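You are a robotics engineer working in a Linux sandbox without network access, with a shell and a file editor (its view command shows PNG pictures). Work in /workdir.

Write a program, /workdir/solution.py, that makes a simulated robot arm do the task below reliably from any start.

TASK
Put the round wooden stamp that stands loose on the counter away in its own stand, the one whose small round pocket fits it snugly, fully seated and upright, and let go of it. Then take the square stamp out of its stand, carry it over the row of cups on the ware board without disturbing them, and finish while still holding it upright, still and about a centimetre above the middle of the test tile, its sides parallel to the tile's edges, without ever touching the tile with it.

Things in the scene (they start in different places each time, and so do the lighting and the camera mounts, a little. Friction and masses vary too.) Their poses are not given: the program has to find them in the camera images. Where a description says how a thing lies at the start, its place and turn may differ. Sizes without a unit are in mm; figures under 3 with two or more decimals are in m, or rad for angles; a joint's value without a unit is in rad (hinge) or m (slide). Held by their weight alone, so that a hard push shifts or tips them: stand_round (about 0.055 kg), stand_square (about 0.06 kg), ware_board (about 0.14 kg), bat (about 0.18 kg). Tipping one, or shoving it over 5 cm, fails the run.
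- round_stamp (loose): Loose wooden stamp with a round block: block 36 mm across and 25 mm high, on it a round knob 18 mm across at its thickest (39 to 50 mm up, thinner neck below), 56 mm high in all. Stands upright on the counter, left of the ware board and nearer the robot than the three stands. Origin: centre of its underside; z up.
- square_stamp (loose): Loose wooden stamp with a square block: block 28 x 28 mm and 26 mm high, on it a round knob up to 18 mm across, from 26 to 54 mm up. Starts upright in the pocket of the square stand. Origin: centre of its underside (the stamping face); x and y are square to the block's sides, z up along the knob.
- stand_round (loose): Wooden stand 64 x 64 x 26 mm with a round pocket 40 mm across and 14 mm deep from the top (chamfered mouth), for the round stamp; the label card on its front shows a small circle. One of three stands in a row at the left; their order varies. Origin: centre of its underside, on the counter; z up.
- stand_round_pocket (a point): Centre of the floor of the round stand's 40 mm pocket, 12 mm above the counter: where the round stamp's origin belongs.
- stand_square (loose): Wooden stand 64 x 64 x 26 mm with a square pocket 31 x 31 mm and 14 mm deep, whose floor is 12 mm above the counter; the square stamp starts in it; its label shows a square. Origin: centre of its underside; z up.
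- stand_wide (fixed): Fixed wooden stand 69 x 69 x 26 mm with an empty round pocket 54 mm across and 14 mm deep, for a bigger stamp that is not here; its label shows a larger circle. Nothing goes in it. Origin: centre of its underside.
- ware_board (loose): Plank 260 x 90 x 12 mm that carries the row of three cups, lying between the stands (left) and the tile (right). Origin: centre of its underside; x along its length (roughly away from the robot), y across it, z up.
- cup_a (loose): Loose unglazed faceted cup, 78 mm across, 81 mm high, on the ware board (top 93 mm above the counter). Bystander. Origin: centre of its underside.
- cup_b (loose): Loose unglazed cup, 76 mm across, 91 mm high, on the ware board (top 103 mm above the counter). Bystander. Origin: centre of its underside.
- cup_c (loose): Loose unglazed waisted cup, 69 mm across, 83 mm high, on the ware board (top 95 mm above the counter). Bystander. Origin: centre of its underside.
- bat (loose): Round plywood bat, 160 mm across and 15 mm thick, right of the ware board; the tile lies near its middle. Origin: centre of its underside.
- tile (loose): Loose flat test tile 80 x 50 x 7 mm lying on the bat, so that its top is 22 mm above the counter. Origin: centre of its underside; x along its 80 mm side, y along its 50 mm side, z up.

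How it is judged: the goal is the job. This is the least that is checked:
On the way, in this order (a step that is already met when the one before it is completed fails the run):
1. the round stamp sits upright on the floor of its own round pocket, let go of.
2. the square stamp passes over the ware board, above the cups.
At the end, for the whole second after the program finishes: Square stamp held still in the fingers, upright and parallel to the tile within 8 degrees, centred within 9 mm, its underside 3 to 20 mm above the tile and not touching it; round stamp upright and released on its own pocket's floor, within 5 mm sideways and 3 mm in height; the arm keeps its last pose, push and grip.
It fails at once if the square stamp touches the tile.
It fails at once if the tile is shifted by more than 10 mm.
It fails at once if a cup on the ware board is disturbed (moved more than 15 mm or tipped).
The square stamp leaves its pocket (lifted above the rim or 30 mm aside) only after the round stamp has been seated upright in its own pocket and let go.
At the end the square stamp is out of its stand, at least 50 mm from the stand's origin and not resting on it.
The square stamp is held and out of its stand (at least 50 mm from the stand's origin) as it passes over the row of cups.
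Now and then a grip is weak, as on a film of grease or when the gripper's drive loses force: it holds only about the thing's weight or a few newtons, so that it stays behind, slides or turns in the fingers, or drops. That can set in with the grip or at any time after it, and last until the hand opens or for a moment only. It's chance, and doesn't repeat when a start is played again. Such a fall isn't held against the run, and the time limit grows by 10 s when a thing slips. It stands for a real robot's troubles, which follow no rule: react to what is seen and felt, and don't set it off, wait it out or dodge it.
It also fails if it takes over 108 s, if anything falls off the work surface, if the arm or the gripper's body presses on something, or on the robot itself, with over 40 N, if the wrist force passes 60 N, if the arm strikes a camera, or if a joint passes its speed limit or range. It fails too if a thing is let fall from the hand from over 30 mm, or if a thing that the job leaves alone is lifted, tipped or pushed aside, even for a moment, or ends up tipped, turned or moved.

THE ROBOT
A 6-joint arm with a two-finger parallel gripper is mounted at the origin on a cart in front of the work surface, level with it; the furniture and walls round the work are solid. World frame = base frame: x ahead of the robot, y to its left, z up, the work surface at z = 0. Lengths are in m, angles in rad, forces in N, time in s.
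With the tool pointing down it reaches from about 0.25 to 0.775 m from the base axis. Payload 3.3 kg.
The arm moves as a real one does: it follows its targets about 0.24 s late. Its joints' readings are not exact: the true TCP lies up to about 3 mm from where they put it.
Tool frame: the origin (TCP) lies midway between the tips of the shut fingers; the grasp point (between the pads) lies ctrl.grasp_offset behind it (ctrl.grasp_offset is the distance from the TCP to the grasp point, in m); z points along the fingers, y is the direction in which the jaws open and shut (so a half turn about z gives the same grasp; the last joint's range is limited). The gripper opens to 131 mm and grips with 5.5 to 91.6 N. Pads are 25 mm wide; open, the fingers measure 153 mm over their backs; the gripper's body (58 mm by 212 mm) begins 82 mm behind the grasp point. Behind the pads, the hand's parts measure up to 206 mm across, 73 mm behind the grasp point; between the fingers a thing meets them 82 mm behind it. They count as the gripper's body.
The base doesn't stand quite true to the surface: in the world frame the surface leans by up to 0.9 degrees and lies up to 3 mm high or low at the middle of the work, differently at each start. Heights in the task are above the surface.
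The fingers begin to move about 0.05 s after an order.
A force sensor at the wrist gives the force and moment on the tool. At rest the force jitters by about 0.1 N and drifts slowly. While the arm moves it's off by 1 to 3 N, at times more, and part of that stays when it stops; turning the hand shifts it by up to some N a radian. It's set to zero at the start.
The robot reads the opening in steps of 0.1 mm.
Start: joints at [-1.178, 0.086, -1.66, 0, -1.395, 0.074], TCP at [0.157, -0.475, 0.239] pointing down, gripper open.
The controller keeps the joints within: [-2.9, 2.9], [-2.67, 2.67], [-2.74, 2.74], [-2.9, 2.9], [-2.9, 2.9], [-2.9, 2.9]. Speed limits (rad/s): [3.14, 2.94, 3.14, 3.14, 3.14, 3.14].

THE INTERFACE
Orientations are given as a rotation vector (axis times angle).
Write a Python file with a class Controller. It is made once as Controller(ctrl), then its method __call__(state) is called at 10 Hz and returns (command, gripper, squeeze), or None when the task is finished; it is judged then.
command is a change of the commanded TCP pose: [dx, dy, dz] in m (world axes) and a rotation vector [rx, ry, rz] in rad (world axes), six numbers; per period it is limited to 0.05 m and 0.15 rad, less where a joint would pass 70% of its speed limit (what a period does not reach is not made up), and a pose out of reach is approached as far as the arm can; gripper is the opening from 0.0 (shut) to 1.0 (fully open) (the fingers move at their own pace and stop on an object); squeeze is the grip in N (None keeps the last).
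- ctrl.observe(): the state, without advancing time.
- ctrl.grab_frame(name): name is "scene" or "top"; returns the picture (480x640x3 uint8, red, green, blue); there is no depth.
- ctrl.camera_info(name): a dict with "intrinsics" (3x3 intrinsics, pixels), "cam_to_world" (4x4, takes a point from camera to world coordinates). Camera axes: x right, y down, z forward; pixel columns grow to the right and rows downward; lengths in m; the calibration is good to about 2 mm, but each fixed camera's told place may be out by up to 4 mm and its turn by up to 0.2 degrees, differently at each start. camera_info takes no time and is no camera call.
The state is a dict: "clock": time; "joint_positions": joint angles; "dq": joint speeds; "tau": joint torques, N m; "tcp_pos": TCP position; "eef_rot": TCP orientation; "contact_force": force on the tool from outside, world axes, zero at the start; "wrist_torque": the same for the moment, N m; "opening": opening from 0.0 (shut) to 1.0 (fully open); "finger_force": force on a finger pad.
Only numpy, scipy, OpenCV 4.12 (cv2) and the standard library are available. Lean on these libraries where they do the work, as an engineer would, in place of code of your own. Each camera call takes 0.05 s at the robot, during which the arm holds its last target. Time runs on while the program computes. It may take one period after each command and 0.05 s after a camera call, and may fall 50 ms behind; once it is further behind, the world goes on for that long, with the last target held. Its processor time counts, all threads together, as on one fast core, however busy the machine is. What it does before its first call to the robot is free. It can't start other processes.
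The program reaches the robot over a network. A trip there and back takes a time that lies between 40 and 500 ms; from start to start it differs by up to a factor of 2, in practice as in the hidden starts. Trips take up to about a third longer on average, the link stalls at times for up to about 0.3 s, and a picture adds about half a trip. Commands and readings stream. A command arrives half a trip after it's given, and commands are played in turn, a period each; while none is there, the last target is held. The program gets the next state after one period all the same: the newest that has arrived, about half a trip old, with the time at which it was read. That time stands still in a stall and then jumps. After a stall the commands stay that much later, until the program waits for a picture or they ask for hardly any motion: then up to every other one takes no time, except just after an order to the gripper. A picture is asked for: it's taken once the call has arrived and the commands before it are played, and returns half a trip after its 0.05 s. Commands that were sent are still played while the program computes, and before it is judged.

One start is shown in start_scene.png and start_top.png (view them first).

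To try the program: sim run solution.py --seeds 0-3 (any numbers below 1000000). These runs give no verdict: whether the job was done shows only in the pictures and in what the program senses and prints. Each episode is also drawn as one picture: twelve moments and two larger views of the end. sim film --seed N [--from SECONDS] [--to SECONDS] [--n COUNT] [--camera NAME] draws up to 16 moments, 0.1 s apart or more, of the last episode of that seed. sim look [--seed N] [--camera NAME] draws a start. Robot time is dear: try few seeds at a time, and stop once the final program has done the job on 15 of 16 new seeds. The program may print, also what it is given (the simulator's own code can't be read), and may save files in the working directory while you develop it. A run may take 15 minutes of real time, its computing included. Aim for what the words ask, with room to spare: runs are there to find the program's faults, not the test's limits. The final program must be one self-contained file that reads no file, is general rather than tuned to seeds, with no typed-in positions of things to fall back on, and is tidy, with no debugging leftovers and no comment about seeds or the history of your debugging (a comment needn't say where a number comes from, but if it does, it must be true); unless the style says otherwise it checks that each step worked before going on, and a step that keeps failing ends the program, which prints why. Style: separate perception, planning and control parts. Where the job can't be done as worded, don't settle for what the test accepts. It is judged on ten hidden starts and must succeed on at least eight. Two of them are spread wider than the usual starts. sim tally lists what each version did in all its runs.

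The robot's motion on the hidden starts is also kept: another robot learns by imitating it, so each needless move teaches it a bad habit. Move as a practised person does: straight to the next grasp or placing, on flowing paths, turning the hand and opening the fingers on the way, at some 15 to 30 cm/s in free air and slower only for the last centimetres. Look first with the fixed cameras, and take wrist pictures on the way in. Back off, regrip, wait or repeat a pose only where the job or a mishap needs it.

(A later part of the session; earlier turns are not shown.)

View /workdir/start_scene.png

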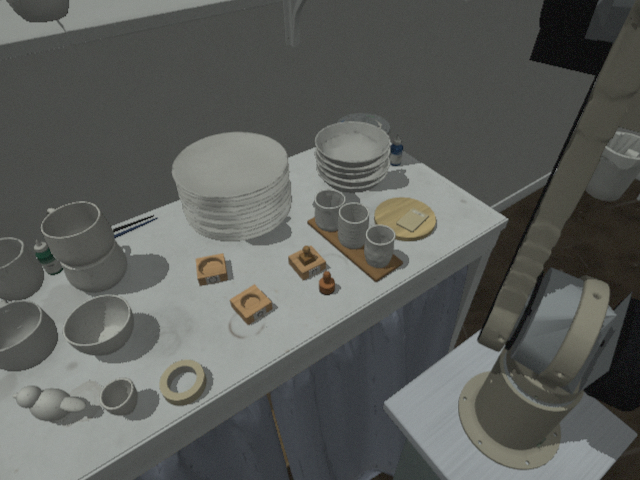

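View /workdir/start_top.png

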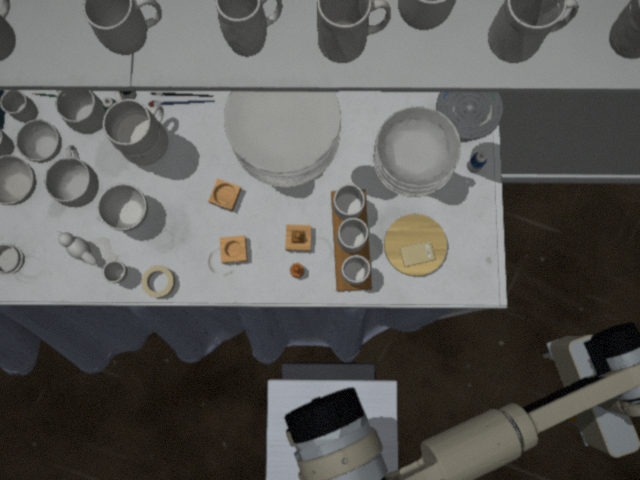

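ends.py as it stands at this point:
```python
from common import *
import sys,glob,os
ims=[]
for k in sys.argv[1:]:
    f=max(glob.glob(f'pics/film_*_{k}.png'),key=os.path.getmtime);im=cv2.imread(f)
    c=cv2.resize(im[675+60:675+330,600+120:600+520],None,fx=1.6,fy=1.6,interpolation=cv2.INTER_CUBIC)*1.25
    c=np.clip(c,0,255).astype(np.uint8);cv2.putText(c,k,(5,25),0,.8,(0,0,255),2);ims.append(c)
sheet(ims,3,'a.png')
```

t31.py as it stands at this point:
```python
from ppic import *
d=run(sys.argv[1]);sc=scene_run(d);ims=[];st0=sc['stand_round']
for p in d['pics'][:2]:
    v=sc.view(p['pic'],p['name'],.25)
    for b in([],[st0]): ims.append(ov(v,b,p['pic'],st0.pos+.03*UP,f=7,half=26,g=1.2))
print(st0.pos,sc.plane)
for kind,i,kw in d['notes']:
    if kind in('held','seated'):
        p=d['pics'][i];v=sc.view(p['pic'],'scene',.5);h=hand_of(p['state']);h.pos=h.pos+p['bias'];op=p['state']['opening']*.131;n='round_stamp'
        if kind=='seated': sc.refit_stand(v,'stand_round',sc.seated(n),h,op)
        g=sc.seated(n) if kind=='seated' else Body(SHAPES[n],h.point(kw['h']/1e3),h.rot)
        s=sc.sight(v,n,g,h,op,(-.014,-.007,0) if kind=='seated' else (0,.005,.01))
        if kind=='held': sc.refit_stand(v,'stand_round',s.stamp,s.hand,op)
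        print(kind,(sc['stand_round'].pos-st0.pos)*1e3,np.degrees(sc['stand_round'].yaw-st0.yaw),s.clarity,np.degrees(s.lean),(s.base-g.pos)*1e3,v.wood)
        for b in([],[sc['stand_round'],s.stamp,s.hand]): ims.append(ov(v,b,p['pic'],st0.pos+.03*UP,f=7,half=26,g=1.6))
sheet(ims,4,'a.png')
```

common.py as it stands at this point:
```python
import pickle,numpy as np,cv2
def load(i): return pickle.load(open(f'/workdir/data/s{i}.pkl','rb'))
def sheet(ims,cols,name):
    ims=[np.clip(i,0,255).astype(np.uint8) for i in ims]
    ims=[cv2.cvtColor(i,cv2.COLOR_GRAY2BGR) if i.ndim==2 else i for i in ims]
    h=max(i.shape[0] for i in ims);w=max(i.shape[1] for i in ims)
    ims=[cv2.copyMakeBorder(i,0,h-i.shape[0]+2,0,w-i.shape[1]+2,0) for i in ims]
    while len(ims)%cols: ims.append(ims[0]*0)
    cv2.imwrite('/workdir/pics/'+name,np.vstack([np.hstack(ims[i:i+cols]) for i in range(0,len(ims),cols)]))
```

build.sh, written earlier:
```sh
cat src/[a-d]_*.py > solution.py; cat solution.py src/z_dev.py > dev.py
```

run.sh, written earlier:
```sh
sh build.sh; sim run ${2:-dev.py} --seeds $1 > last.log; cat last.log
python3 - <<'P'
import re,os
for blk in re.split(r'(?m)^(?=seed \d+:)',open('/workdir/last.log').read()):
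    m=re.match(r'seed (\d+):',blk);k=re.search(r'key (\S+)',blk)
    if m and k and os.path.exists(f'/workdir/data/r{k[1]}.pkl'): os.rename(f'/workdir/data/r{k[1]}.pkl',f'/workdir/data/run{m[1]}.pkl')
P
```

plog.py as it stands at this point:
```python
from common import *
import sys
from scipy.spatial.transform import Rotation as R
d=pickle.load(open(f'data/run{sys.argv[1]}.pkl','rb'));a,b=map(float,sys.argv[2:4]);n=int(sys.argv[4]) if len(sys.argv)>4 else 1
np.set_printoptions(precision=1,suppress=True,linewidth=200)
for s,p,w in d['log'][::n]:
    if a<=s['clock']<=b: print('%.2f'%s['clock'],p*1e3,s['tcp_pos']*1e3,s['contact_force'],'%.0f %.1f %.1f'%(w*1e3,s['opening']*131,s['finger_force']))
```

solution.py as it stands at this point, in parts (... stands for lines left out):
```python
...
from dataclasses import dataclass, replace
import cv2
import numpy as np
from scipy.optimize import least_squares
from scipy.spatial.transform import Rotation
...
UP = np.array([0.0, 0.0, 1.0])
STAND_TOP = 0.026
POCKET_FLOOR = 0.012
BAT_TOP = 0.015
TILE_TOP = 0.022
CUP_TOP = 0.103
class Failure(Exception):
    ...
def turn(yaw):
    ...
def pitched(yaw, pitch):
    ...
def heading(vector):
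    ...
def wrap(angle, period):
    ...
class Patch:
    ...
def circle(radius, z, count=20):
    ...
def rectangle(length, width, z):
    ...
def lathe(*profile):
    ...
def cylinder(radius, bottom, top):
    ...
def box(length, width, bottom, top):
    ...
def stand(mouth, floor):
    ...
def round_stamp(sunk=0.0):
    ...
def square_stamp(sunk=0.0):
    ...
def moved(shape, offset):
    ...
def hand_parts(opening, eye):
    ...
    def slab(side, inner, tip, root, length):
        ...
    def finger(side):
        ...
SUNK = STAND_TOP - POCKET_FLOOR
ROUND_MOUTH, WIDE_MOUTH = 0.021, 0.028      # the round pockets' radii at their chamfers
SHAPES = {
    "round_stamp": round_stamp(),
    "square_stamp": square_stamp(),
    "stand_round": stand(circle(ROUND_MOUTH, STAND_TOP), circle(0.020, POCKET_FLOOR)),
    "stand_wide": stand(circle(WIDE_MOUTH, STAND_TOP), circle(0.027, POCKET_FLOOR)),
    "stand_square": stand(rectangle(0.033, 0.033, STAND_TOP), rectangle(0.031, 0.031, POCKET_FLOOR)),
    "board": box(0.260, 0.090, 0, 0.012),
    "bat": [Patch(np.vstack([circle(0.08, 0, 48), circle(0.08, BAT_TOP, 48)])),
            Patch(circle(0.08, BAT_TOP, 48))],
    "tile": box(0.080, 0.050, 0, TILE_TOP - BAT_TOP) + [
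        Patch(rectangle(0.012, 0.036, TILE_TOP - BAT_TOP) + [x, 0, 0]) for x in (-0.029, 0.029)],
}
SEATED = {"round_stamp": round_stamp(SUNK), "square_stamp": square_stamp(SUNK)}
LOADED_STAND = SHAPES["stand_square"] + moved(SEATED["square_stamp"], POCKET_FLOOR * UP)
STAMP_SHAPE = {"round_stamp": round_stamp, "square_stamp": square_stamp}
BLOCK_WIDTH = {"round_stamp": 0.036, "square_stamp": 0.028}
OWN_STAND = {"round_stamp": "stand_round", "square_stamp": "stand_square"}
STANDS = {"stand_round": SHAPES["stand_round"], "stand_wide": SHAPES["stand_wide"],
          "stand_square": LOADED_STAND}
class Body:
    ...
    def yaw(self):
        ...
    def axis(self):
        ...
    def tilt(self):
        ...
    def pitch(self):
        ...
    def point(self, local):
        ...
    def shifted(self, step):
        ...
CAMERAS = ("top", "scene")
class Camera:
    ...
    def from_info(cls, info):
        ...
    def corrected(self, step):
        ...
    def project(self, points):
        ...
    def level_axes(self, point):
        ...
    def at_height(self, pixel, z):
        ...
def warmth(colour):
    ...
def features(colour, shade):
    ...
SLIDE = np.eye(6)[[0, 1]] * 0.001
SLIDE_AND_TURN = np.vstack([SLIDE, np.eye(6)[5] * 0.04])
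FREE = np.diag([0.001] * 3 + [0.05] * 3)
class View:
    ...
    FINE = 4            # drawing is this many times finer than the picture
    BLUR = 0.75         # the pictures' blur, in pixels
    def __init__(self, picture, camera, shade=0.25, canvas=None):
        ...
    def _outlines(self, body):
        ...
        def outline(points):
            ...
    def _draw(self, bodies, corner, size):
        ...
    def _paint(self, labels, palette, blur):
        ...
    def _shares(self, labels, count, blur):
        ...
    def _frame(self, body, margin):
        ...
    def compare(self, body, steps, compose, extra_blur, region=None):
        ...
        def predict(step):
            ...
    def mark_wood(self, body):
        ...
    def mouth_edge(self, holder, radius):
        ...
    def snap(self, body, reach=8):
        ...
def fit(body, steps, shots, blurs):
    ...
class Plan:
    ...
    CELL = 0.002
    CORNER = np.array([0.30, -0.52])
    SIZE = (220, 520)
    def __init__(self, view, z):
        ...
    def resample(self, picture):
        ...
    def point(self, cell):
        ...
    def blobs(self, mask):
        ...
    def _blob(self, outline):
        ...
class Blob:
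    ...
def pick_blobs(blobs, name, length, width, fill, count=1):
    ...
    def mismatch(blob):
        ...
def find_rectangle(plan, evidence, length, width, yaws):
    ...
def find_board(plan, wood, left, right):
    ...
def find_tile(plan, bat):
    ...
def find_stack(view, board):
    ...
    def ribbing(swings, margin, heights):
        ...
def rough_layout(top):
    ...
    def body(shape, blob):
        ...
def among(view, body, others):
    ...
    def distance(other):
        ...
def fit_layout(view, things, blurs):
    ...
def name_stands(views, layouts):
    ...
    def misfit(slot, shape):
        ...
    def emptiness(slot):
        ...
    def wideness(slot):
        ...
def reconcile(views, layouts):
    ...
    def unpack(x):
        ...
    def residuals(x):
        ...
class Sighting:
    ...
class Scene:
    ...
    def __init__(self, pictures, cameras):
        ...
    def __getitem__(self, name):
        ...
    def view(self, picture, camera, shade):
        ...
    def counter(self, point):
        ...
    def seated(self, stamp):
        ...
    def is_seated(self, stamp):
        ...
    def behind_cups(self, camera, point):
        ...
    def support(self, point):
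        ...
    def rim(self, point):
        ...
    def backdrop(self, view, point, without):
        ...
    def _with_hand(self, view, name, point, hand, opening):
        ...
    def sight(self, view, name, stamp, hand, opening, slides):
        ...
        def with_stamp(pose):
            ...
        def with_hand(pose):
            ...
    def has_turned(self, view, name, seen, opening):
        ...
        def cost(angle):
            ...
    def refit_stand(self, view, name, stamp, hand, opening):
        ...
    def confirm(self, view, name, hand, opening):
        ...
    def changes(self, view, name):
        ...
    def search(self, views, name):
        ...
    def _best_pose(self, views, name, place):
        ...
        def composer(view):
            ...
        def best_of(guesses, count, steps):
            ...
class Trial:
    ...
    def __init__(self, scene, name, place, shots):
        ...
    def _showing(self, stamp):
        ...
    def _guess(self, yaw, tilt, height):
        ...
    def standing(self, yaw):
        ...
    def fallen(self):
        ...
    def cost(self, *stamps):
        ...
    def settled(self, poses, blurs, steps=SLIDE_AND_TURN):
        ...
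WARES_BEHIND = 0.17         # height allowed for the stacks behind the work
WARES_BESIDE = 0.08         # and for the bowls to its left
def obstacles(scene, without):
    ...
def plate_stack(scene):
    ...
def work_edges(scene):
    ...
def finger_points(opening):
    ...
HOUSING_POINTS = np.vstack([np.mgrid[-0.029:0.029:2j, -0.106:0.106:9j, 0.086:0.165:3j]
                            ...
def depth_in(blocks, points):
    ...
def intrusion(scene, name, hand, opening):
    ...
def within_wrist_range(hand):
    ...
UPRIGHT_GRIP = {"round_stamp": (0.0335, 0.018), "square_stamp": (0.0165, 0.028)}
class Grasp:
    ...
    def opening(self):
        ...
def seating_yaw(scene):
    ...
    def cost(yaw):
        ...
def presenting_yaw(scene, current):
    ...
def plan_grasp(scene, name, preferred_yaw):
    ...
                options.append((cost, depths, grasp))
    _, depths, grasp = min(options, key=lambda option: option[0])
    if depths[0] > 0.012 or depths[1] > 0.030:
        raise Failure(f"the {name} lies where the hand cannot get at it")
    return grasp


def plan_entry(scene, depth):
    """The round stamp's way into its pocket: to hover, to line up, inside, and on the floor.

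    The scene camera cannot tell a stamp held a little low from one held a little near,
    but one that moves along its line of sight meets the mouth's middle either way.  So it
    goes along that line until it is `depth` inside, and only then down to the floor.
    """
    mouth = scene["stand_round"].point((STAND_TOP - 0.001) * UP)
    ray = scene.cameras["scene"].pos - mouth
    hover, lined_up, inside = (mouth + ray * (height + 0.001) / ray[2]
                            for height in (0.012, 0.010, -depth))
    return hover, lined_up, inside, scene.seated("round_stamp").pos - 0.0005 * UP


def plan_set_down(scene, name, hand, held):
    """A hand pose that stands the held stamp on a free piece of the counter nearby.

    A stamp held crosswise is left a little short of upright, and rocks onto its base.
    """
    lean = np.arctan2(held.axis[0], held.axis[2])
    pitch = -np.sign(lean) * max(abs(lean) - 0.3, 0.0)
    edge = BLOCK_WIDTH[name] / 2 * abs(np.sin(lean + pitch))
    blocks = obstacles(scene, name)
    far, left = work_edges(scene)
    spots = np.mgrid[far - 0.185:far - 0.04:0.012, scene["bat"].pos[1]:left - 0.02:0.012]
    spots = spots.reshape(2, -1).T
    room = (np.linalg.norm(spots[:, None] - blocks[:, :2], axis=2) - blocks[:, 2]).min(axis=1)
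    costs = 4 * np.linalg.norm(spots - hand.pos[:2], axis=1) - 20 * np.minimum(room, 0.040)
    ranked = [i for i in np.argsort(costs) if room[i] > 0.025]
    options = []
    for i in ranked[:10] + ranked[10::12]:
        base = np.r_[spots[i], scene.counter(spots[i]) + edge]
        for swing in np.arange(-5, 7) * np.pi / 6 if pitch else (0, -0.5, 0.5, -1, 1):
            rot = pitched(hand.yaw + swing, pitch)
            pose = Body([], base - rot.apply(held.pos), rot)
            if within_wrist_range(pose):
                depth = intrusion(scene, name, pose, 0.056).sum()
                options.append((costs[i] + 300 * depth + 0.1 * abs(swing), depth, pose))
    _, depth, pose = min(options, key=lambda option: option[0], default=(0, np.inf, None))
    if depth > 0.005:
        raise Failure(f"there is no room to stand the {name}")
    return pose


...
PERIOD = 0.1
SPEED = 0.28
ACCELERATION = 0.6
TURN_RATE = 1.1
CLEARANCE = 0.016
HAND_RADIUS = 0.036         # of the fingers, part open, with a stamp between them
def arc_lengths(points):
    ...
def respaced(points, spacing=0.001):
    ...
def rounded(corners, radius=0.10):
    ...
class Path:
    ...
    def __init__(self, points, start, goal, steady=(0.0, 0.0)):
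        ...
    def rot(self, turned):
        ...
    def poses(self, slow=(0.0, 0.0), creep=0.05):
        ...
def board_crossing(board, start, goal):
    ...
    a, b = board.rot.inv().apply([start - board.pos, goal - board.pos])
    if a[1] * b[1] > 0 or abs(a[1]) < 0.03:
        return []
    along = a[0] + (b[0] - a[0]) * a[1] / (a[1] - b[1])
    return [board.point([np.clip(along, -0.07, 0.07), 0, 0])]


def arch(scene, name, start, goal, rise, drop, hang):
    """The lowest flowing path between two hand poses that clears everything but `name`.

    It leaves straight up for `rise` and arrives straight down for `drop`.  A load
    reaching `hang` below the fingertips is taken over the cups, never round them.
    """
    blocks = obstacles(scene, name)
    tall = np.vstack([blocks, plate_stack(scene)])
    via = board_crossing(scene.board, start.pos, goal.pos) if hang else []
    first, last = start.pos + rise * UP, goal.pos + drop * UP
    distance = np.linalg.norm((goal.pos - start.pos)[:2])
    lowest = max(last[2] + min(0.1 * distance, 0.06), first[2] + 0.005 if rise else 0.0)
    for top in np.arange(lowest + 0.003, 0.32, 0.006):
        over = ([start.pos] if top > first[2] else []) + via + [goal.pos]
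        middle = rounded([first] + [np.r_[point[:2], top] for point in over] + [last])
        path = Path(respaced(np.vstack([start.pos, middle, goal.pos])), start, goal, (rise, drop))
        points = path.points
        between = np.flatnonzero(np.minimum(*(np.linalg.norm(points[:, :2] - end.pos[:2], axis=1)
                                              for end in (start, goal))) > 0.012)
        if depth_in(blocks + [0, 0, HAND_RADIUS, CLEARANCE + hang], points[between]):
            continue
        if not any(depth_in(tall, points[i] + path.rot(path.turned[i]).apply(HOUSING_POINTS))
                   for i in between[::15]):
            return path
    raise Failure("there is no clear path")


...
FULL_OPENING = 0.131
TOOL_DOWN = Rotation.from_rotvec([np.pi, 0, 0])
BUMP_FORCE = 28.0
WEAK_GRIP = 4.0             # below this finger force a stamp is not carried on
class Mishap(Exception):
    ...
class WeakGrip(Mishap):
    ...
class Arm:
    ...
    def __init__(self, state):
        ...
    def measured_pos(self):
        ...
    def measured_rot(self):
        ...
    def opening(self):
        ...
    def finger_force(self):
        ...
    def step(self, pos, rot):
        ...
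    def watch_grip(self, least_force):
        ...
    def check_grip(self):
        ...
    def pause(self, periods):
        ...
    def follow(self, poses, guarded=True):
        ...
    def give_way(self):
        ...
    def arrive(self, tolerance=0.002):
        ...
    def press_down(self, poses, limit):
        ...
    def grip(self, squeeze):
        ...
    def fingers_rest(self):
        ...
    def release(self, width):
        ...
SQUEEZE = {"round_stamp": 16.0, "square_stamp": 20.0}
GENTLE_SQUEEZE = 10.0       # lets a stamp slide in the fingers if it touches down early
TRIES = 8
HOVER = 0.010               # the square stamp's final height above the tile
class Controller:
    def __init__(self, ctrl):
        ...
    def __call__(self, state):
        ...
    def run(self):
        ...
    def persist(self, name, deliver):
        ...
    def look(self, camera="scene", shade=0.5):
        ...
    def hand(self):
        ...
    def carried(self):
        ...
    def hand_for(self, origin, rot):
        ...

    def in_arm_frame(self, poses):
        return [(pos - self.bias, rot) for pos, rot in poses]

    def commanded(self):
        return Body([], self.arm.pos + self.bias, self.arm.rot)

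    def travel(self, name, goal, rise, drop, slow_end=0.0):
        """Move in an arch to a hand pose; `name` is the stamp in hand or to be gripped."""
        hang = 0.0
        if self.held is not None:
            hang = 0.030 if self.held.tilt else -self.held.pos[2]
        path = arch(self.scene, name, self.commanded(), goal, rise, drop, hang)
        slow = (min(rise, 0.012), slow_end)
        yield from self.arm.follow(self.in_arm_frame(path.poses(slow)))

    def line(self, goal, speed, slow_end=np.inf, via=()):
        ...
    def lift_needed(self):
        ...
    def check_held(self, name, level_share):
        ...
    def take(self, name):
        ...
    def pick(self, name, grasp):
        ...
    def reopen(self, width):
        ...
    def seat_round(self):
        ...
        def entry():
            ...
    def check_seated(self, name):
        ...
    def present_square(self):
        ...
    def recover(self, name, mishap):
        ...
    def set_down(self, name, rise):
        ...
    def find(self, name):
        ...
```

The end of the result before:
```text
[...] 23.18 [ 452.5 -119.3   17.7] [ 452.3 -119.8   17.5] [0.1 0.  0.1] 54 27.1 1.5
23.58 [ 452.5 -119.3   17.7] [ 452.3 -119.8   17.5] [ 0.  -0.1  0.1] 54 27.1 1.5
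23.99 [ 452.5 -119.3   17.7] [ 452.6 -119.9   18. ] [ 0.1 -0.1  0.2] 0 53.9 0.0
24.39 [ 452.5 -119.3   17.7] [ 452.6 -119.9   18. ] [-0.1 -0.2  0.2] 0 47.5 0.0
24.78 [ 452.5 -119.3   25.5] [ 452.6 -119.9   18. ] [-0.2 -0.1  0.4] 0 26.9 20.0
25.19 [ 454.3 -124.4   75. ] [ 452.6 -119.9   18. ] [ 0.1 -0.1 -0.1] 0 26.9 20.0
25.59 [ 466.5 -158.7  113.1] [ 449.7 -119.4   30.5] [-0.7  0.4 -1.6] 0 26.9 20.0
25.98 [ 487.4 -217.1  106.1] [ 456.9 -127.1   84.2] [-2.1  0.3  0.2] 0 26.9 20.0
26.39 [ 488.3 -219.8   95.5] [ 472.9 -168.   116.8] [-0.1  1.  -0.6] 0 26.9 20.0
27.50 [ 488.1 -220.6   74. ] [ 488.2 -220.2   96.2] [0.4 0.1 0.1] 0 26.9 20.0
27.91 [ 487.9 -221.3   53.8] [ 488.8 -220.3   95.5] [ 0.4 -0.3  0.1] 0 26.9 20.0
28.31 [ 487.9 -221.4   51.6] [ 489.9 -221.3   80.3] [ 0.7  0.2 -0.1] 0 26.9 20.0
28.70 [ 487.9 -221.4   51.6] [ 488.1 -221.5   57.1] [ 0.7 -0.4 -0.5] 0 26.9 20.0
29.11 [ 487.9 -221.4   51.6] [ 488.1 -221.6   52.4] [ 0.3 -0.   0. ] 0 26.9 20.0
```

```bash
cd /workdir && sh build.sh; python3 -m pyflakes solution.py; awk 'length>104' solution.py; sed -n '/^class Controller/,$p' solution.py | sed -n '105,235p'; md5sum solution.py; sim run solution.py --seeds 33-38 | grep -v drawn
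```

```text
        seen = scene.sight(view, name, expected, hand, opening, slides)
        if seen.lean > 0.2 or scene.has_turned(view, name, seen, opening):
            raise Mishap("the stamp has turned in the fingers")
        _, along = view.camera.level_axes(expected.pos)
        further = (seen.base - expected.pos) @ along
        too_high = further > (0.015 if self.may_have_slid else 0.009)
        if seen.clarity < 1.15 or too_high or np.linalg.norm(seen.hand.pos - hand.pos) > 0.012:
            raise Mishap("the stamp does not show in the fingers as it should")
        self.bias = self.bias + seen.hand.pos - hand.pos
        ray = expected.pos - view.camera.pos
        level = 0.0 if self.may_have_slid else np.clip(level_share * further, -0.0035, 0.0035)
        origin = seen.base - ray * (further - level) / (ray @ along)
        self.held.pos = hand.rot.inv().apply(origin - seen.hand.pos)
        if name == "round_stamp":
            scene.refit_stand(view, "stand_round", seen.stamp, seen.hand, opening)

    # The steps.

    def take(self, name):
        """Grip a stamp upright, standing it up first if it has fallen over."""
        hand = self.commanded()
        at_hand = np.linalg.norm((hand.pos - self.scene[name].pos)[:2]) < 0.020
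        yaw = hand.yaw if at_hand and name == "square_stamp" else seating_yaw(self.scene)
        grasp = plan_grasp(self.scene, name, yaw)
        yield from self.pick(name, grasp)
        if grasp.crosswise:
            yield from self.set_down(name, 0.06)
            yield from self.find(name)
            grasp = plan_grasp(self.scene, name, yaw)
            if grasp.crosswise:
                raise Mishap("the stamp did not stay standing")
            yield from self.pick(name, grasp)

    def pick(self, name, grasp):
        arm, stamp, start = self.arm, self.scene[name], self.commanded()
        arm.width = grasp.opening
        turning = (grasp.hand.rot * start.rot.inv()).magnitude()
        if np.linalg.norm((start.pos - grasp.hand.pos)[:2]) < 0.008 and turning < 0.2:
            yield from arm.follow(self.line(grasp.hand, 0.05, 0.008))
        else:
            rise = max(self.scene.support(start.pos) + 0.062 - start.pos[2], 0.0)
            drop = 0.080 if grasp.crosswise else stamp.pos[2] + 0.060 - grasp.hand.pos[2]
            yield from self.travel(name, grasp.hand, rise, drop, 0.008)
        yield from arm.pause(2)
        for _ in range(4):
            firm = yield from arm.grip(SQUEEZE[name])
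            if abs(arm.opening - grasp.width) > 0.004:
                yield from arm.release(grasp.opening)
                raise Mishap("the fingers missed their place on the stamp")
            if firm:
                break
            print(f"{arm.state['clock']:.1f} s, {name}: weak grip, gripping again.")
            yield from self.reopen(grasp.opening)
        else:
            raise Mishap("the grip stays weak")
        hand = self.hand()
        origin = hand.rot.inv().apply(stamp.pos - hand.pos) * [1, 0, 1]
        rot = hand.rot.inv() * stamp.rot if grasp.crosswise else Rotation.identity()
        self.held = Body(SHAPES[name], origin, rot)
        self.gripped_at, self.may_have_slid = self.commanded(), False
        arm.watch_grip(WEAK_GRIP)

    def reopen(self, width):
        yield from self.arm.release(width)
        for _ in range(12):
            if self.arm.opening > width - 0.003:
                break
            yield from self.arm.pause(1)

    def seat_round(self):
        arm, scene, name = self.arm, self.scene, "round_stamp"
        rot = turn(seating_yaw(scene))

        def entry():
            depth = 0.006 if self.may_have_slid else 0.0035
            return [self.hand_for(point, rot) for point in plan_entry(scene, depth)]

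        yield from self.travel(name, entry()[0], self.lift_needed(), 0.006)
        arm.watch_grip(0.0)
        arm.squeeze = GENTLE_SQUEEZE
        for speed in (0.020, 0.013):
            yield from self.check_held(name, 0.6)
            _, lined_up, inside, seated = entry()
            # Never much lower than with a fresh grip: should the stamp rest on the rim,
            # the fingertips would slide down onto its block and press hard.
            floor = scene.seated(name).pos[2]
            seated.pos[2] = max(seated.pos[2], floor + UPRIGHT_GRIP[name][0] - 0.001)
            inside.pos[2] = max(inside.pos[2], seated.pos[2])
            descent = self.line(seated, speed, via=[lined_up.pos, inside.pos])
            stopped = yield from arm.press_down(descent, 14.0)
            if not stopped or self.carried().pos[2] - floor < 0.007:
                break
            print(f"{arm.state['clock']:.1f} s, {name}: caught on the rim.")
            self.may_have_slid = True
            start = entry()[0]
            yield from arm.follow(self.line(start, 0.05, via=[np.r_[inside.pos[:2], start.pos[2]]]),
                                  guarded=False)
        else:
            raise Mishap("the stamp does not enter its pocket")

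        self.held = None
        scene.things[name] = scene.seated(name)
        yield from arm.release(0.040)
        self.check_seated(name)

    def check_seated(self, name):
        scene, view, hand, opening = self.scene, self.look(), self.hand(), self.arm.opening
        scene.refit_stand(view, OWN_STAND[name], scene[name], hand, opening)
        scene.things[name] = scene.seated(name)
        seen = scene.sight(view, name, scene[name], hand, opening, (-0.014, -0.007, 0.0))
        if np.linalg.norm(seen.base - scene[name].pos) > 0.006 or seen.clarity < 1.08:
            raise Mishap("the stamp is not seated")

    def present_square(self):
        arm, scene, name = self.arm, self.scene, "square_stamp"
        top = scene["tile"].pos + (TILE_TOP - BAT_TOP) * UP
        rot = turn(presenting_yaw(scene, self.commanded().yaw))
        yield from self.travel(name, self.hand_for(top + 0.055 * UP, rot), self.lift_needed(), 0.005)
        yield from self.check_held(name, 0.4)
        yield from arm.follow(self.line(self.hand_for(top + HOVER * UP, rot), 0.04, 0.012))
        if not (yield from arm.arrive()):
            raise Mishap("the arm did not reach its place above the tile")
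        if arm.opening > BLOCK_WIDTH[name] + 0.0005:
            raise Mishap("the stamp sits askew in the fingers")

    # Recovery.

    def recover(self, name, mishap):
        """After a mishap: carry on if that is safe, else put the stamp down and locate it."""
        arm = self.arm
        arm.held_width = None
4e3345cf654fa0ab8f88869e9d18db95  solution.py
seed 33: ran (23.62 s, 0.62 s of it while the program computed)
  peaks (forces smoothed over 0.04 s; joint_speed as a share of its limit): {'wrist_N': 7.24, 'joint_speed': 0.28}
  printed:
    Done: the round stamp is seated and the square stamp is held above the tile.
seed 34: ran (30.07 s, 0.83 s of it while the program computed)
  peaks (forces smoothed over 0.04 s; joint_speed as a share of its limit): {'wrist_N': 9.43, 'joint_speed': 0.3}
  printed:
    15.7 s, square_stamp: the grip went weak (2.0 N).
    Done: the round stamp is seated and the square stamp is held above the tile.
seed 35: ran (20.36 s, 0.8 s of it while the program computed)
  peaks (forces smoothed over 0.04 s; joint_speed as a share of its limit): {'wrist_N': 5.83, 'joint_speed': 0.28}
  printed:
    Done: the round stamp is seated and the square stamp is held above the tile.
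seed 36: ran (20.49 s, 0.57 s of it while the program computed)
  peaks (forces smoothed over 0.04 s; joint_speed as a share of its limit): {'wrist_N': 13.62, 'joint_speed': 0.28}
  printed:
    Done: the round stamp is seated and the square stamp is held above the tile.
seed 37: ran (44.6 s, 1.87 s of it while the program computed)
  peaks (forces smoothed over 0.04 s; joint_speed as a share of its limit): {'wrist_N': 20.26, 'joint_speed': 0.28}
  printed:
    10.4 s, round_stamp: caught on the rim.
    12.0 s, round_stamp: the stamp has turned in the fingers.
    Done: the round stamp is seated and the square stamp is held above the tile.
seed 38: ran (20.92 s, 0.64 s of it while the program computed)
  peaks (forces smoothed over 0.04 s; joint_speed as a share of its limit): {'wrist_N': 6.83, 'joint_speed': 0.25}
  printed:
    Done: the round stamp is seated and the square stamp is held above the tile.
6 run
```

```bash
cd /workdir && export OPENBLAS_NUM_THREADS=1; python3 ends.py 33 34 35 36 37 38; cp pics/a.png pics/e1.png; cp pics/film_*_37.png /tmp/; (cat dev.py; echo "STOP=13") > stop.py && sh run.sh 37 stop.py; python3 plog.py 37 7.5 11.5 1; python3 t31.py 37
```

View /workdir/pics/a.png

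View /workdir/pics/e1.png

```text
seed 37: ran (14.7 s, 0.62 s of it while the program computed)
  peaks (forces smoothed over 0.04 s; joint_speed as a share of its limit): {'wrist_N': 13.8, 'joint_speed': 0.24}
  printed:
    key 0.2422
    8.2 held {'h': [-0.81, -0.0, -35.29], 'h2': [1.27, 0.3, -33.73], 'bias': [0.52, 1.0, 0.0], 'op': 17.44, 'stand': [-0.11, 0.29, 0.0]}
    11.6 seated {'F': [-0.14, -0.63, 0.31]}
seed 37 drawn, picture: /workdir/pics/film_72_37.png
1 run
7.54 [463.  162.9  72.4] [484.6 192.7  93.8] [-1.1 -1.6  1.2] 0 17.3 16.0
7.64 [462.8 162.7  71.5] [474.8 179.7  91.3] [-1.2 -2.4  0.3] 0 17.3 16.0
8.49 [462.4 162.3  69.8] [463.5 162.9  73.7] [-0.2 -0.7 -0.4] 0 17.4 10.0
8.59 [462.7 161.7  68. ] [463.3 162.8  73.3] [ 0.1 -0.2 -0.6] 0 17.4 10.0
8.68 [463.8 161.2  66.5] [463.2 162.7  73. ] [ 0.1 -0.4 -0.5] 0 17.4 10.0
8.79 [464.9 160.6  65.1] [463.1 162.7  72.9] [ 0.  -0.4 -0.6] 0 17.4 10.0
8.89 [466.  160.   63.6] [463.1 162.7  72.8] [ 0.1 -0.5 -0.3] 0 17.4 10.0
8.98 [467.1 159.4  62.2] [463.1 162.6  72.4] [-0.  -0.8 -0.3] 0 17.4 10.0
9.09 [468.3 158.8  60.7] [462.8 162.3  71.3] [ 0.3 -0.3 -0.3] 0 17.4 10.0
9.19 [469.4 158.3  59.3] [462.7 161.8  69.8] [-0.  -0.4 -0.4] 0 17.4 10.0
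9.29 [470.5 157.7  57.9] [463.2 161.4  68.4] [-0.2 -0.7 -0.2] 0 17.4 10.0
9.39 [471.6 157.1  56.4] [463.7 160.7  66.7] [ 0.1 -0.6 -0.9] 0 17.4 10.0
9.49 [472.2 156.8  54.6] [464.1 159.9  64.8] [-0.3 -0.1 -0.8] 0 17.4 10.0
9.59 [472.  156.9  52.7] [464.5 159.   62.9] [-0.2 -0.6 -1. ] 0 17.4 10.0
9.68 [471.7 157.1  50.8] [464.9 158.3  61.2] [-0.  -0.3 -0.7] 0 17.4 10.0
9.78 [471.4 157.2  49. ] [466.5 157.9  60.1] [-0.3 -0.5 -0.5] 0 17.4 10.0
9.89 [471.  157.4  47.1] [468.7 157.7  59.2] [ 0.4 -0.4 -0.1] 0 17.4 10.0
9.99 [470.7 157.6  45.3] [470.4 157.4  58.4] [-0.2 -0.8  4.4] 0 17.4 10.0
10.08 [470.5 157.7  44.3] [472.  157.2  57.5] [ 1.5 -0.   7.5] 0 17.4 10.0
10.19 [470.5 157.7  44.3] [473.6 157.4  56.3] [ 3.3 -0.3 10.5] 0 17.4 10.0
10.28 [470.5 157.7  44.3] [474.7 157.7  55.3] [ 4.7 -0.4 12.6] 0 17.6 10.0
10.38 [470.5 157.7  44.3] [475.7 157.9  54.2] [ 3.1 -0.9  9. ] 0 17.6 10.0
10.49 [470.5 157.7  44.3] [475.7 157.9  52.5] [ 2.8 -0.6  4.4] 0 17.6 10.0
10.59 [474.9 157.6  50. ] [474.9 157.6  50. ] [ 1.6 -0.6  3.5] 0 17.6 10.0
10.68 [474.9 157.6  50. ] [472.8 156.7  47.5] [ 0.7 -0.6 -1.2] 40 17.4 10.0
10.79 [474.9 157.6  50. ] [472.3 156.5  46.3] [ 0.1  0.3 10.6] 40 17.4 10.0
10.88 [474.9 157.6  50. ] [472.5 156.6  46.3] [-0.1 -0.1 10.8] 40 17.4 10.0
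10.99 [474.9 157.6  52.9] [472.6 156.6  46.3] [-0.5 -0.2 10.5] 54 17.4 10.0
[ 0.47  0.16 -0.  ] [-0.   -0.01  0.  ]
held [-0.11  0.29  0.  ] 0.8453260596294622 2.499640949745319 0.46976600767171417 [ 3.73 -0.32  0.  ] 0.17139092
seated [-10.81   2.83   0.  ] 0.09540759392836742 1.8944456368916176 0.0 [-0.9   0.26  0.  ] 0.17062765
```

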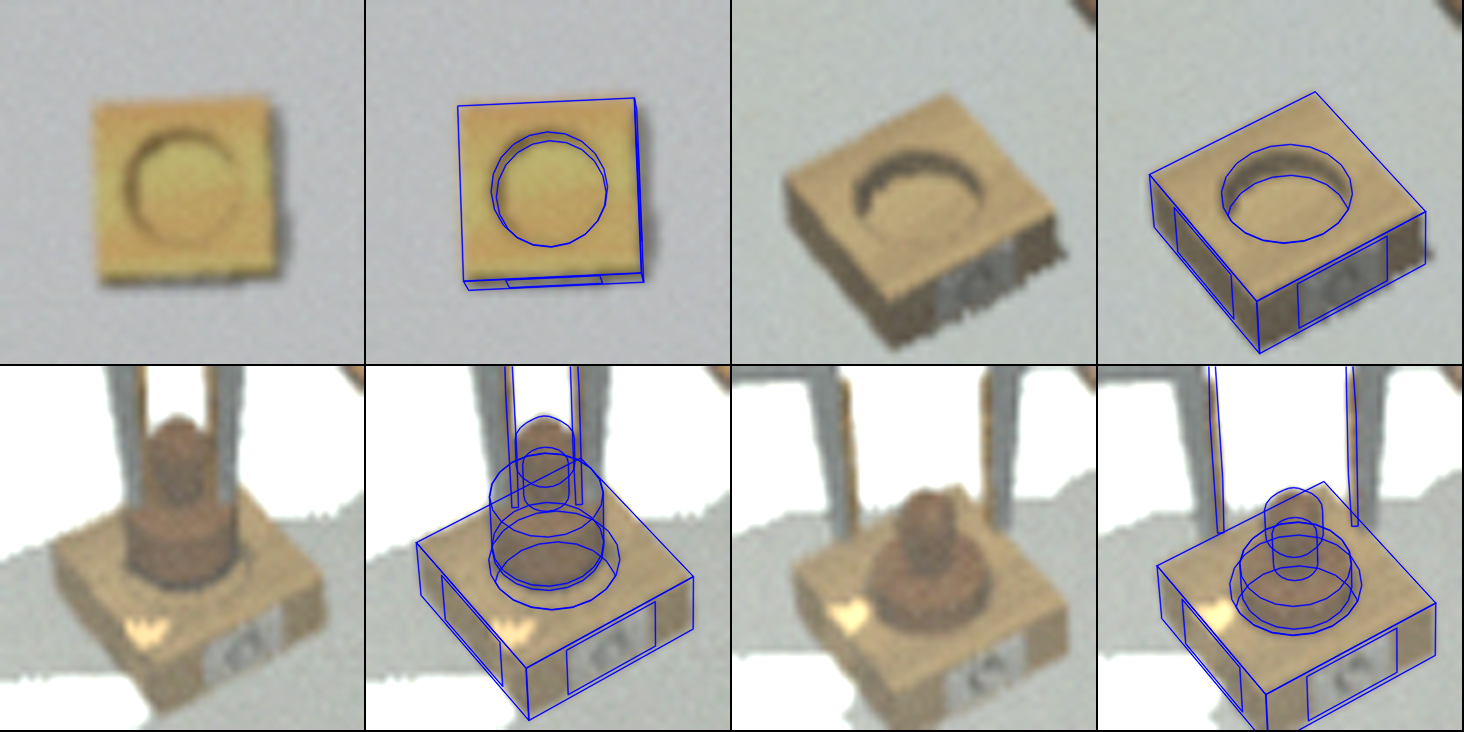

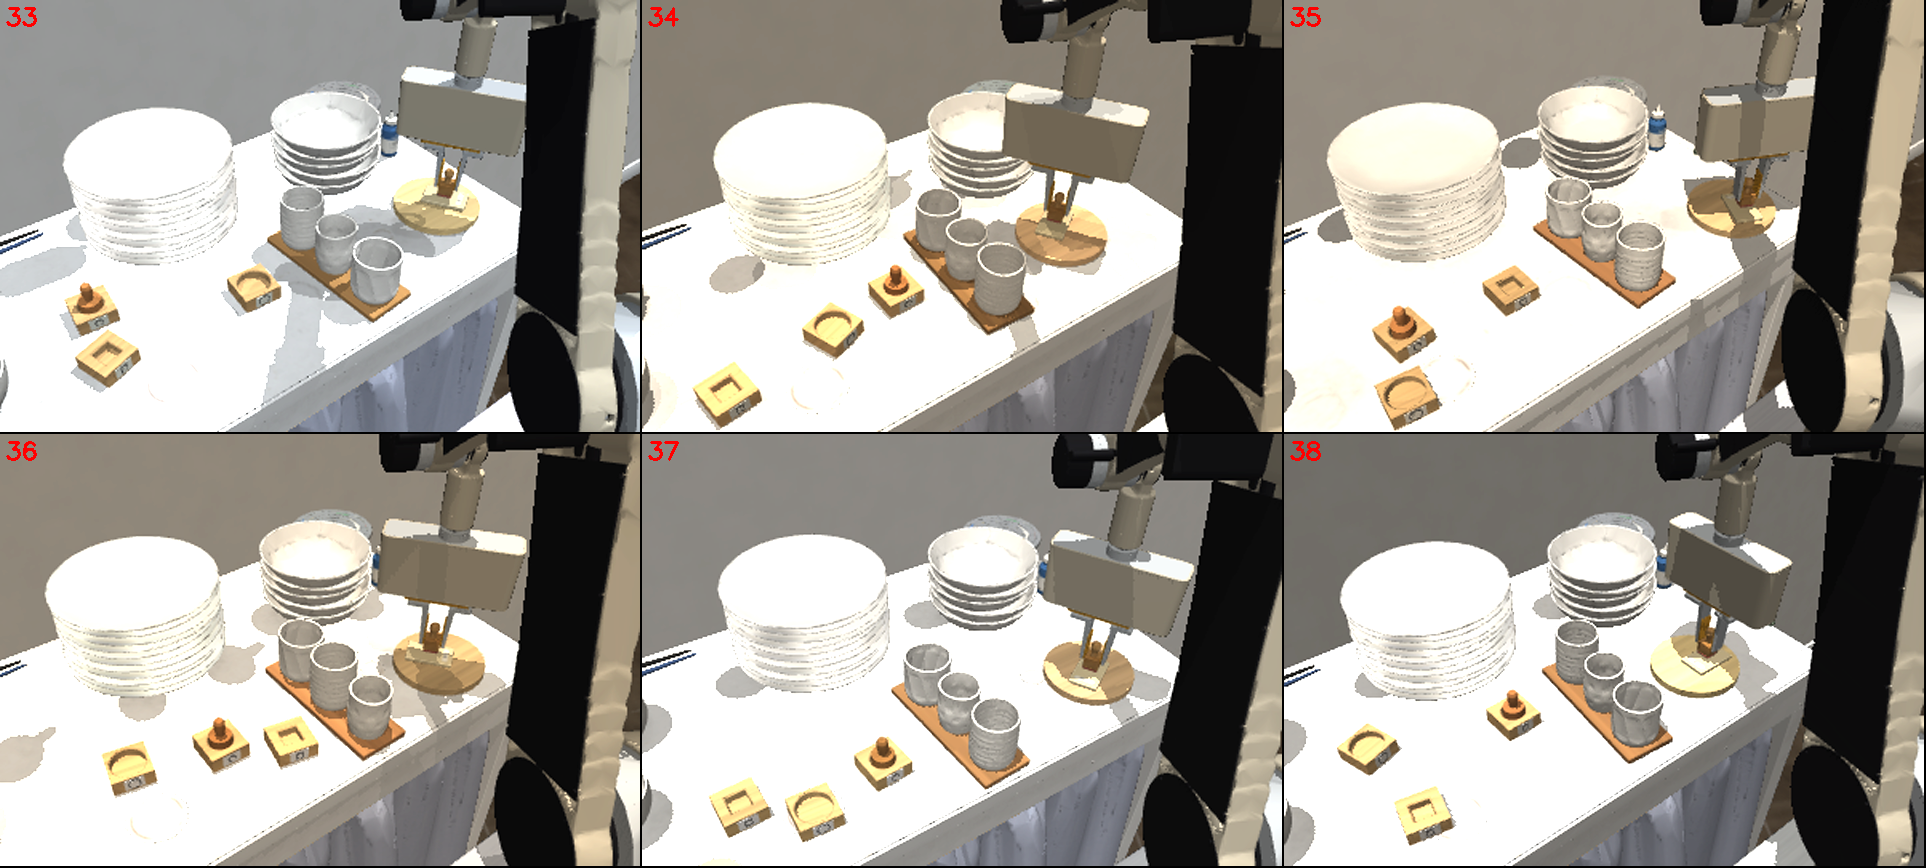

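```bash
cd /workdir && python3 - <<'E'
p='src/c_plan.py';s=open(p).read()
a=s.index('def plan_entry');b=s.index('def plan_set_down')
s=s[:a]+'''def plan_entry(scene, depth):
    """The round stamp's way into its pocket: run-up, hover, lined up, inside, on the floor.

    The scene camera cannot tell a stamp held a little low from one held a little near,
    but one that moves along its line of sight meets the mouth's middle either way.  So it
    goes along that line until it is `depth` inside, and only then down to the floor.
    The run-up sets the elbow turning the right way: the hand strays when that reverses.
    """
    mouth = scene["stand_round"].point((STAND_TOP - 0.0005) * UP)
    ray = scene.cameras["scene"].pos - mouth
    slant = [mouth + ray * height / ray[2] for height in (0.027, 0.017, 0.008, -depth)]
    return *slant, scene.seated("round_stamp").pos - 0.0005 * UP


'''+s[b:]
a=s.index('def arch(')
s=s[:a]+'''def arch(scene, name, start, goal, rise, drop, hang, run_up=None):
    """The lowest flowing path between two hand poses that clears everything but `name`.

    It leaves straight up for `rise` and arrives straight down for `drop`, or bends from
    there through the point `run_up`.  A load reaching `hang` below the fingertips is
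    taken over the cups, never round them.
    """
    blocks = obstacles(scene, name)
    tall = np.vstack([blocks, plate_stack(scene)])
    via = board_crossing(scene.board, start.pos, goal.pos) if hang else []
    run_up = goal.pos if run_up is None else run_up
    first, last = start.pos + rise * UP, run_up + drop * UP
    tail = rounded([last, run_up, goal.pos])
    ends = np.array([start.pos, run_up, goal.pos])
    distance = np.linalg.norm((goal.pos - start.pos)[:2])
    lowest = max(last[2] + min(0.1 * distance, 0.06), first[2] + 0.005 if rise else 0.0)
    for top in np.arange(lowest + 0.003, 0.32, 0.006):
        over = ([start.pos] if top > first[2] else []) + via + [run_up]
        middle = rounded([first] + [np.r_[point[:2], top] for point in over] + [last])
        path = Path(respaced(np.vstack([start.pos, middle, tail])), start, goal,
                    (rise, arc_lengths(tail)[-1]))
        points = path.points
        from_ends = np.linalg.norm(points[:, None, :2] - ends[:, :2], axis=2).min(axis=1)
        between = np.flatnonzero(from_ends > 0.012)
        if depth_in(blocks + [0, 0, HAND_RADIUS, CLEARANCE + hang], points[between]):
            continue
        if not any(depth_in(tall, points[i] + path.rot(path.turned[i]).apply(HOUSING_POINTS))
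                   for i in between[::15]):
            return path
    raise Failure("there is no clear path")

'''
open(p,'w').write(s)
p='src/d_ctrl.py';s=open(p).read()
s=s.replace("def travel(self, name, goal, rise, drop, slow_end=0.0):","def travel(self, name, goal, rise, drop, slow_end=0.0, run_up=None):").replace("goal, rise, drop, hang)","goal, rise, drop, hang, run_up)")
s=s.replace("        yield from self.travel(name, entry()[0], self.lift_needed(), 0.006)\n","        run_up, hover, *_ = entry()\n        yield from self.travel(name, hover, self.lift_needed(), 0.002, run_up=run_up.pos)\n")
s=s.replace("_, lined_up, inside, seated = entry()","run_up, hover, lined_up, inside, seated = entry()").replace("(0.020, 0.013)","(0.022, 0.014)")
s=s.replace('''            start = entry()[0]
            yield from arm.follow(self.line(start, 0.05, via=[np.r_[inside.pos[:2], start.pos[2]]]),
                                  guarded=False)
''','''            way_back = [np.r_[inside.pos[:2], hover.pos[2]], run_up.pos]
            yield from arm.follow(self.line(hover, 0.06, via=way_back), guarded=False)
''')
open(p,'w').write(s)
E
tail -c 200 src/c_plan.py | cat -A | tail -4; sh build.sh; python3 -m pyflakes solution.py; grep -n -B3 "^# Control: the arm" solution.py; (cat dev.py; echo "STOP=13.5") > stop.py && sh run.sh 37,31,32,20 stop.py | grep -v drawn; for k in 37 31 32 20; do python3 - $k <<'E'
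from common import *
import sys
d=pickle.load(open(f'data/run{sys.argv[1]}.pkl','rb'));L=d['log'];t0=d['pics'][2]['state']['clock']
C=np.array([p for s,p,w in L if t0-.01<=s['clock']<t0+2.3]);C=C[:np.argmin(C[:,2])+1][::-1];floor=C[0,2]
print(sys.argv[1],'height over rim, stray x y, Fz')
for s,p,w in L:
    m=s['tcp_pos']
    if t0<s['clock']<t0+3 and w==0 and 3<(m[2]-floor)*1e3<27: print('  %.0f:(%.1f %.1f|%.0f)'%((m[2]-floor)*1e3-14.5,*[(m[i]-np.interp(m[2],C[:,2],C[:,i]))*1e3 for i in(0,1)],s['contact_force'][2]),end='')
print()
E
done
```

```text
                   for i in between[::15]):$
            return path$
    raise Failure("there is no clear path")$
$
1201-    raise Failure("there is no clear path")
1202-
1203-# ----------------------------------------------------------------------------
1204:# Control: the arm
seed 37: ran (15.19 s, 0.58 s of it while the program computed)
  peaks (forces smoothed over 0.04 s; joint_speed as a share of its limit): {'wrist_N': 6.82, 'joint_speed': 0.24}
  printed:
    key 0.2422
    8.4 held {'h': [-0.81, -0.0, -35.29], 'h2': [0.12, 0.39, -34.59], 'bias': [0.39, 0.74, 0.0], 'op': 17.44, 'stand': [-0.27, 0.38, 0.0]}
    12.0 seated {'F': [0.08, -0.35, 0.1]}
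seed 31: ran (15.27 s, 0.67 s of it while the program computed)
  peaks (forces smoothed over 0.04 s; joint_speed as a share of its limit): {'wrist_N': 15.11, 'joint_speed': 0.28}
  printed:
    key 0.1821
    8.0 held {'h': [-0.47, -0.0, -34.86], 'h2': [-0.34, 0.29, -34.78], 'bias': [-0.16, -1.19, 0.0], 'op': 17.44, 'stand': [1.94, 0.18, 0.0]}
    11.8 seated {'F': [-0.31, 0.06, 0.04]}
seed 32: ran (15.22 s, 0.62 s of it while the program computed)
  peaks (forces smoothed over 0.04 s; joint_speed as a share of its limit): {'wrist_N': 7.64, 'joint_speed': 0.29}
  printed:
    key 0.2185
    8.8 held {'h': [-0.39, -0.0, -35.18], 'h2': [-0.58, -0.46, -35.3], 'bias': [0.21, 0.39, 0.0], 'op': 17.44, 'stand': [-0.14, -0.15, 0.0]}
    12.6 seated {'F': [0.13, -0.12, 0.21]}
seed 20: ran (15.37 s, 0.77 s of it while the program computed)
  peaks (forces smoothed over 0.04 s; joint_speed as a share of its limit): {'wrist_N': 6.69, 'joint_speed': 0.33}
  printed:
    key 0.2279
    8.6 held {'h': [-0.55, -0.0, -34.8], 'h2': [-0.12, 4.43, -34.5], 'bias': [-1.54, -4.61, 0.0], 'op': 17.87, 'stand': [-0.03, -0.13, 0.0]}
    12.4 seated {'F': [-0.63, -0.61, -0.08]}
4 run
37 height over rim, stray x y, Fz
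  11:(-0.9 -0.6|-1)  9:(-1.3 -0.6|-1)  7:(-2.0 -0.7|-0)  5:(-2.1 -0.7|-1)  4:(-1.0 -0.6|-1)  3:(-0.3 -0.5|-0)  2:(0.0 -0.5|-1)  0:(0.2 -0.5|-0)  -2:(0.2 -0.4|-1)  -3:(-0.3 -0.1|-1)  -5:(0.2 0.2|-1)  -6:(1.2 0.5|-1)  -7:(2.1 0.6|-1)  -9:(1.8 -0.0|-1)
31 height over rim, stray x y, Fz
  11:(0.5 -0.3|-1)  10:(0.3 -0.3|-1)  9:(0.4 -0.3|-0)  9:(0.8 -0.2|-0)  8:(0.9 -0.2|-0)  6:(0.6 -0.3|-1)  5:(0.4 -0.3|-1)  3:(0.4 -0.3|-1)  2:(0.5 -0.3|-0)  0:(0.4 -0.3|-0)  -1:(0.4 -0.3|-0)  -3:(-0.2 -0.2|-0)  -5:(-0.3 -0.1|-1)  -6:(0.6 0.5|-0)  -7:(1.5 0.8|-1)  -9:(1.2 -0.0|-1)  -11:(1.3 -0.4|12)
32 height over rim, stray x y, Fz
  12:(0.4 -0.6|-0)  10:(0.4 -0.6|-0)  9:(0.5 -0.6|-0)  8:(0.5 -0.6|-0)  6:(0.5 -0.5|-0)  5:(0.5 -0.6|-1)  3:(0.5 -0.5|-1)  2:(0.4 -0.4|-0)  0:(0.4 -0.4|-0)  -1:(0.4 -0.4|-0)  -3:(-0.1 -0.1|0)  -4:(-0.1 0.1|-0)  -6:(0.7 0.3|-0)  -7:(2.0 0.4|0)  -9:(1.6 -0.2|-0)
20 height over rim, stray x y, Fz
  11:(0.4 -0.4|-0)  10:(0.4 -0.4|-0)  8:(0.4 -0.4|-1)  7:(0.5 -0.4|-1)  5:(0.4 -0.4|-1)  4:(0.5 -0.4|-0)  2:(0.5 -0.4|-0)  0:(0.4 -0.4|-1)  -1:(0.4 -0.3|-1)  -3:(-0.0 -0.2|-0)  -4:(-0.1 0.1|-0)  -6:(0.5 0.5|-1)  -7:(1.8 0.9|-0)  -9:(1.8 0.5|-0)
```

```bash
cd /workdir && sed -i 's/point((STAND_TOP - 0.0005) \* UP)/point((STAND_TOP - 0.001) * UP)/; s/(0.027, 0.017, 0.008, -depth)/(0.028, 0.018, 0.009, -depth)/' src/c_plan.py && echo >> src/c_plan.py && sed -i 's/else 0.0035$/else 0.003/' src/d_ctrl.py && sh build.sh && python3 -m pyflakes solution.py; grep -n "depth = 0" solution.py; awk 'length>104' solution.py; md5sum solution.py; sim run solution.py --seeds 39-44 | grep -v drawn
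```

```text
1528:            depth = 0.006 if self.may_have_slid else 0.003
eeea2b9311f3f48e68219eadc5033a4a  solution.py
seed 39: ran (22.36 s, 0.71 s of it while the program computed)
  peaks (forces smoothed over 0.04 s; joint_speed as a share of its limit): {'wrist_N': 7.31, 'joint_speed': 0.28}
  printed:
    Done: the round stamp is seated and the square stamp is held above the tile.
seed 40: ran (21.47 s, 0.77 s of it while the program computed)
  peaks (forces smoothed over 0.04 s; joint_speed as a share of its limit): {'wrist_N': 8.13, 'joint_speed': 0.29}
  printed:
    Done: the round stamp is seated and the square stamp is held above the tile.
seed 41: ran (23.11 s, 0.9 s of it while the program computed)
  peaks (forces smoothed over 0.04 s; joint_speed as a share of its limit): {'wrist_N': 9.4, 'joint_speed': 0.24}
  printed:
    Done: the round stamp is seated and the square stamp is held above the tile.
seed 42: ran (23.08 s, 0.73 s of it while the program computed)
  peaks (forces smoothed over 0.04 s; joint_speed as a share of its limit): {'wrist_N': 13.97, 'joint_speed': 0.28}
  printed:
    Done: the round stamp is seated and the square stamp is held above the tile.
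seed 43: ran (21.24 s, 0.69 s of it while the program computed)
  peaks (forces smoothed over 0.04 s; joint_speed as a share of its limit): {'wrist_N': 9.61, 'joint_speed': 0.27}
  printed:
    Done: the round stamp is seated and the square stamp is held above the tile.
seed 44: ran (21.15 s, 0.67 s of it while the program computed)
  peaks (forces smoothed over 0.04 s; joint_speed as a share of its limit): {'wrist_N': 7.13, 'joint_speed': 0.27}
  printed:
    Done: the round stamp is seated and the square stamp is held above the tile.
6 run
```

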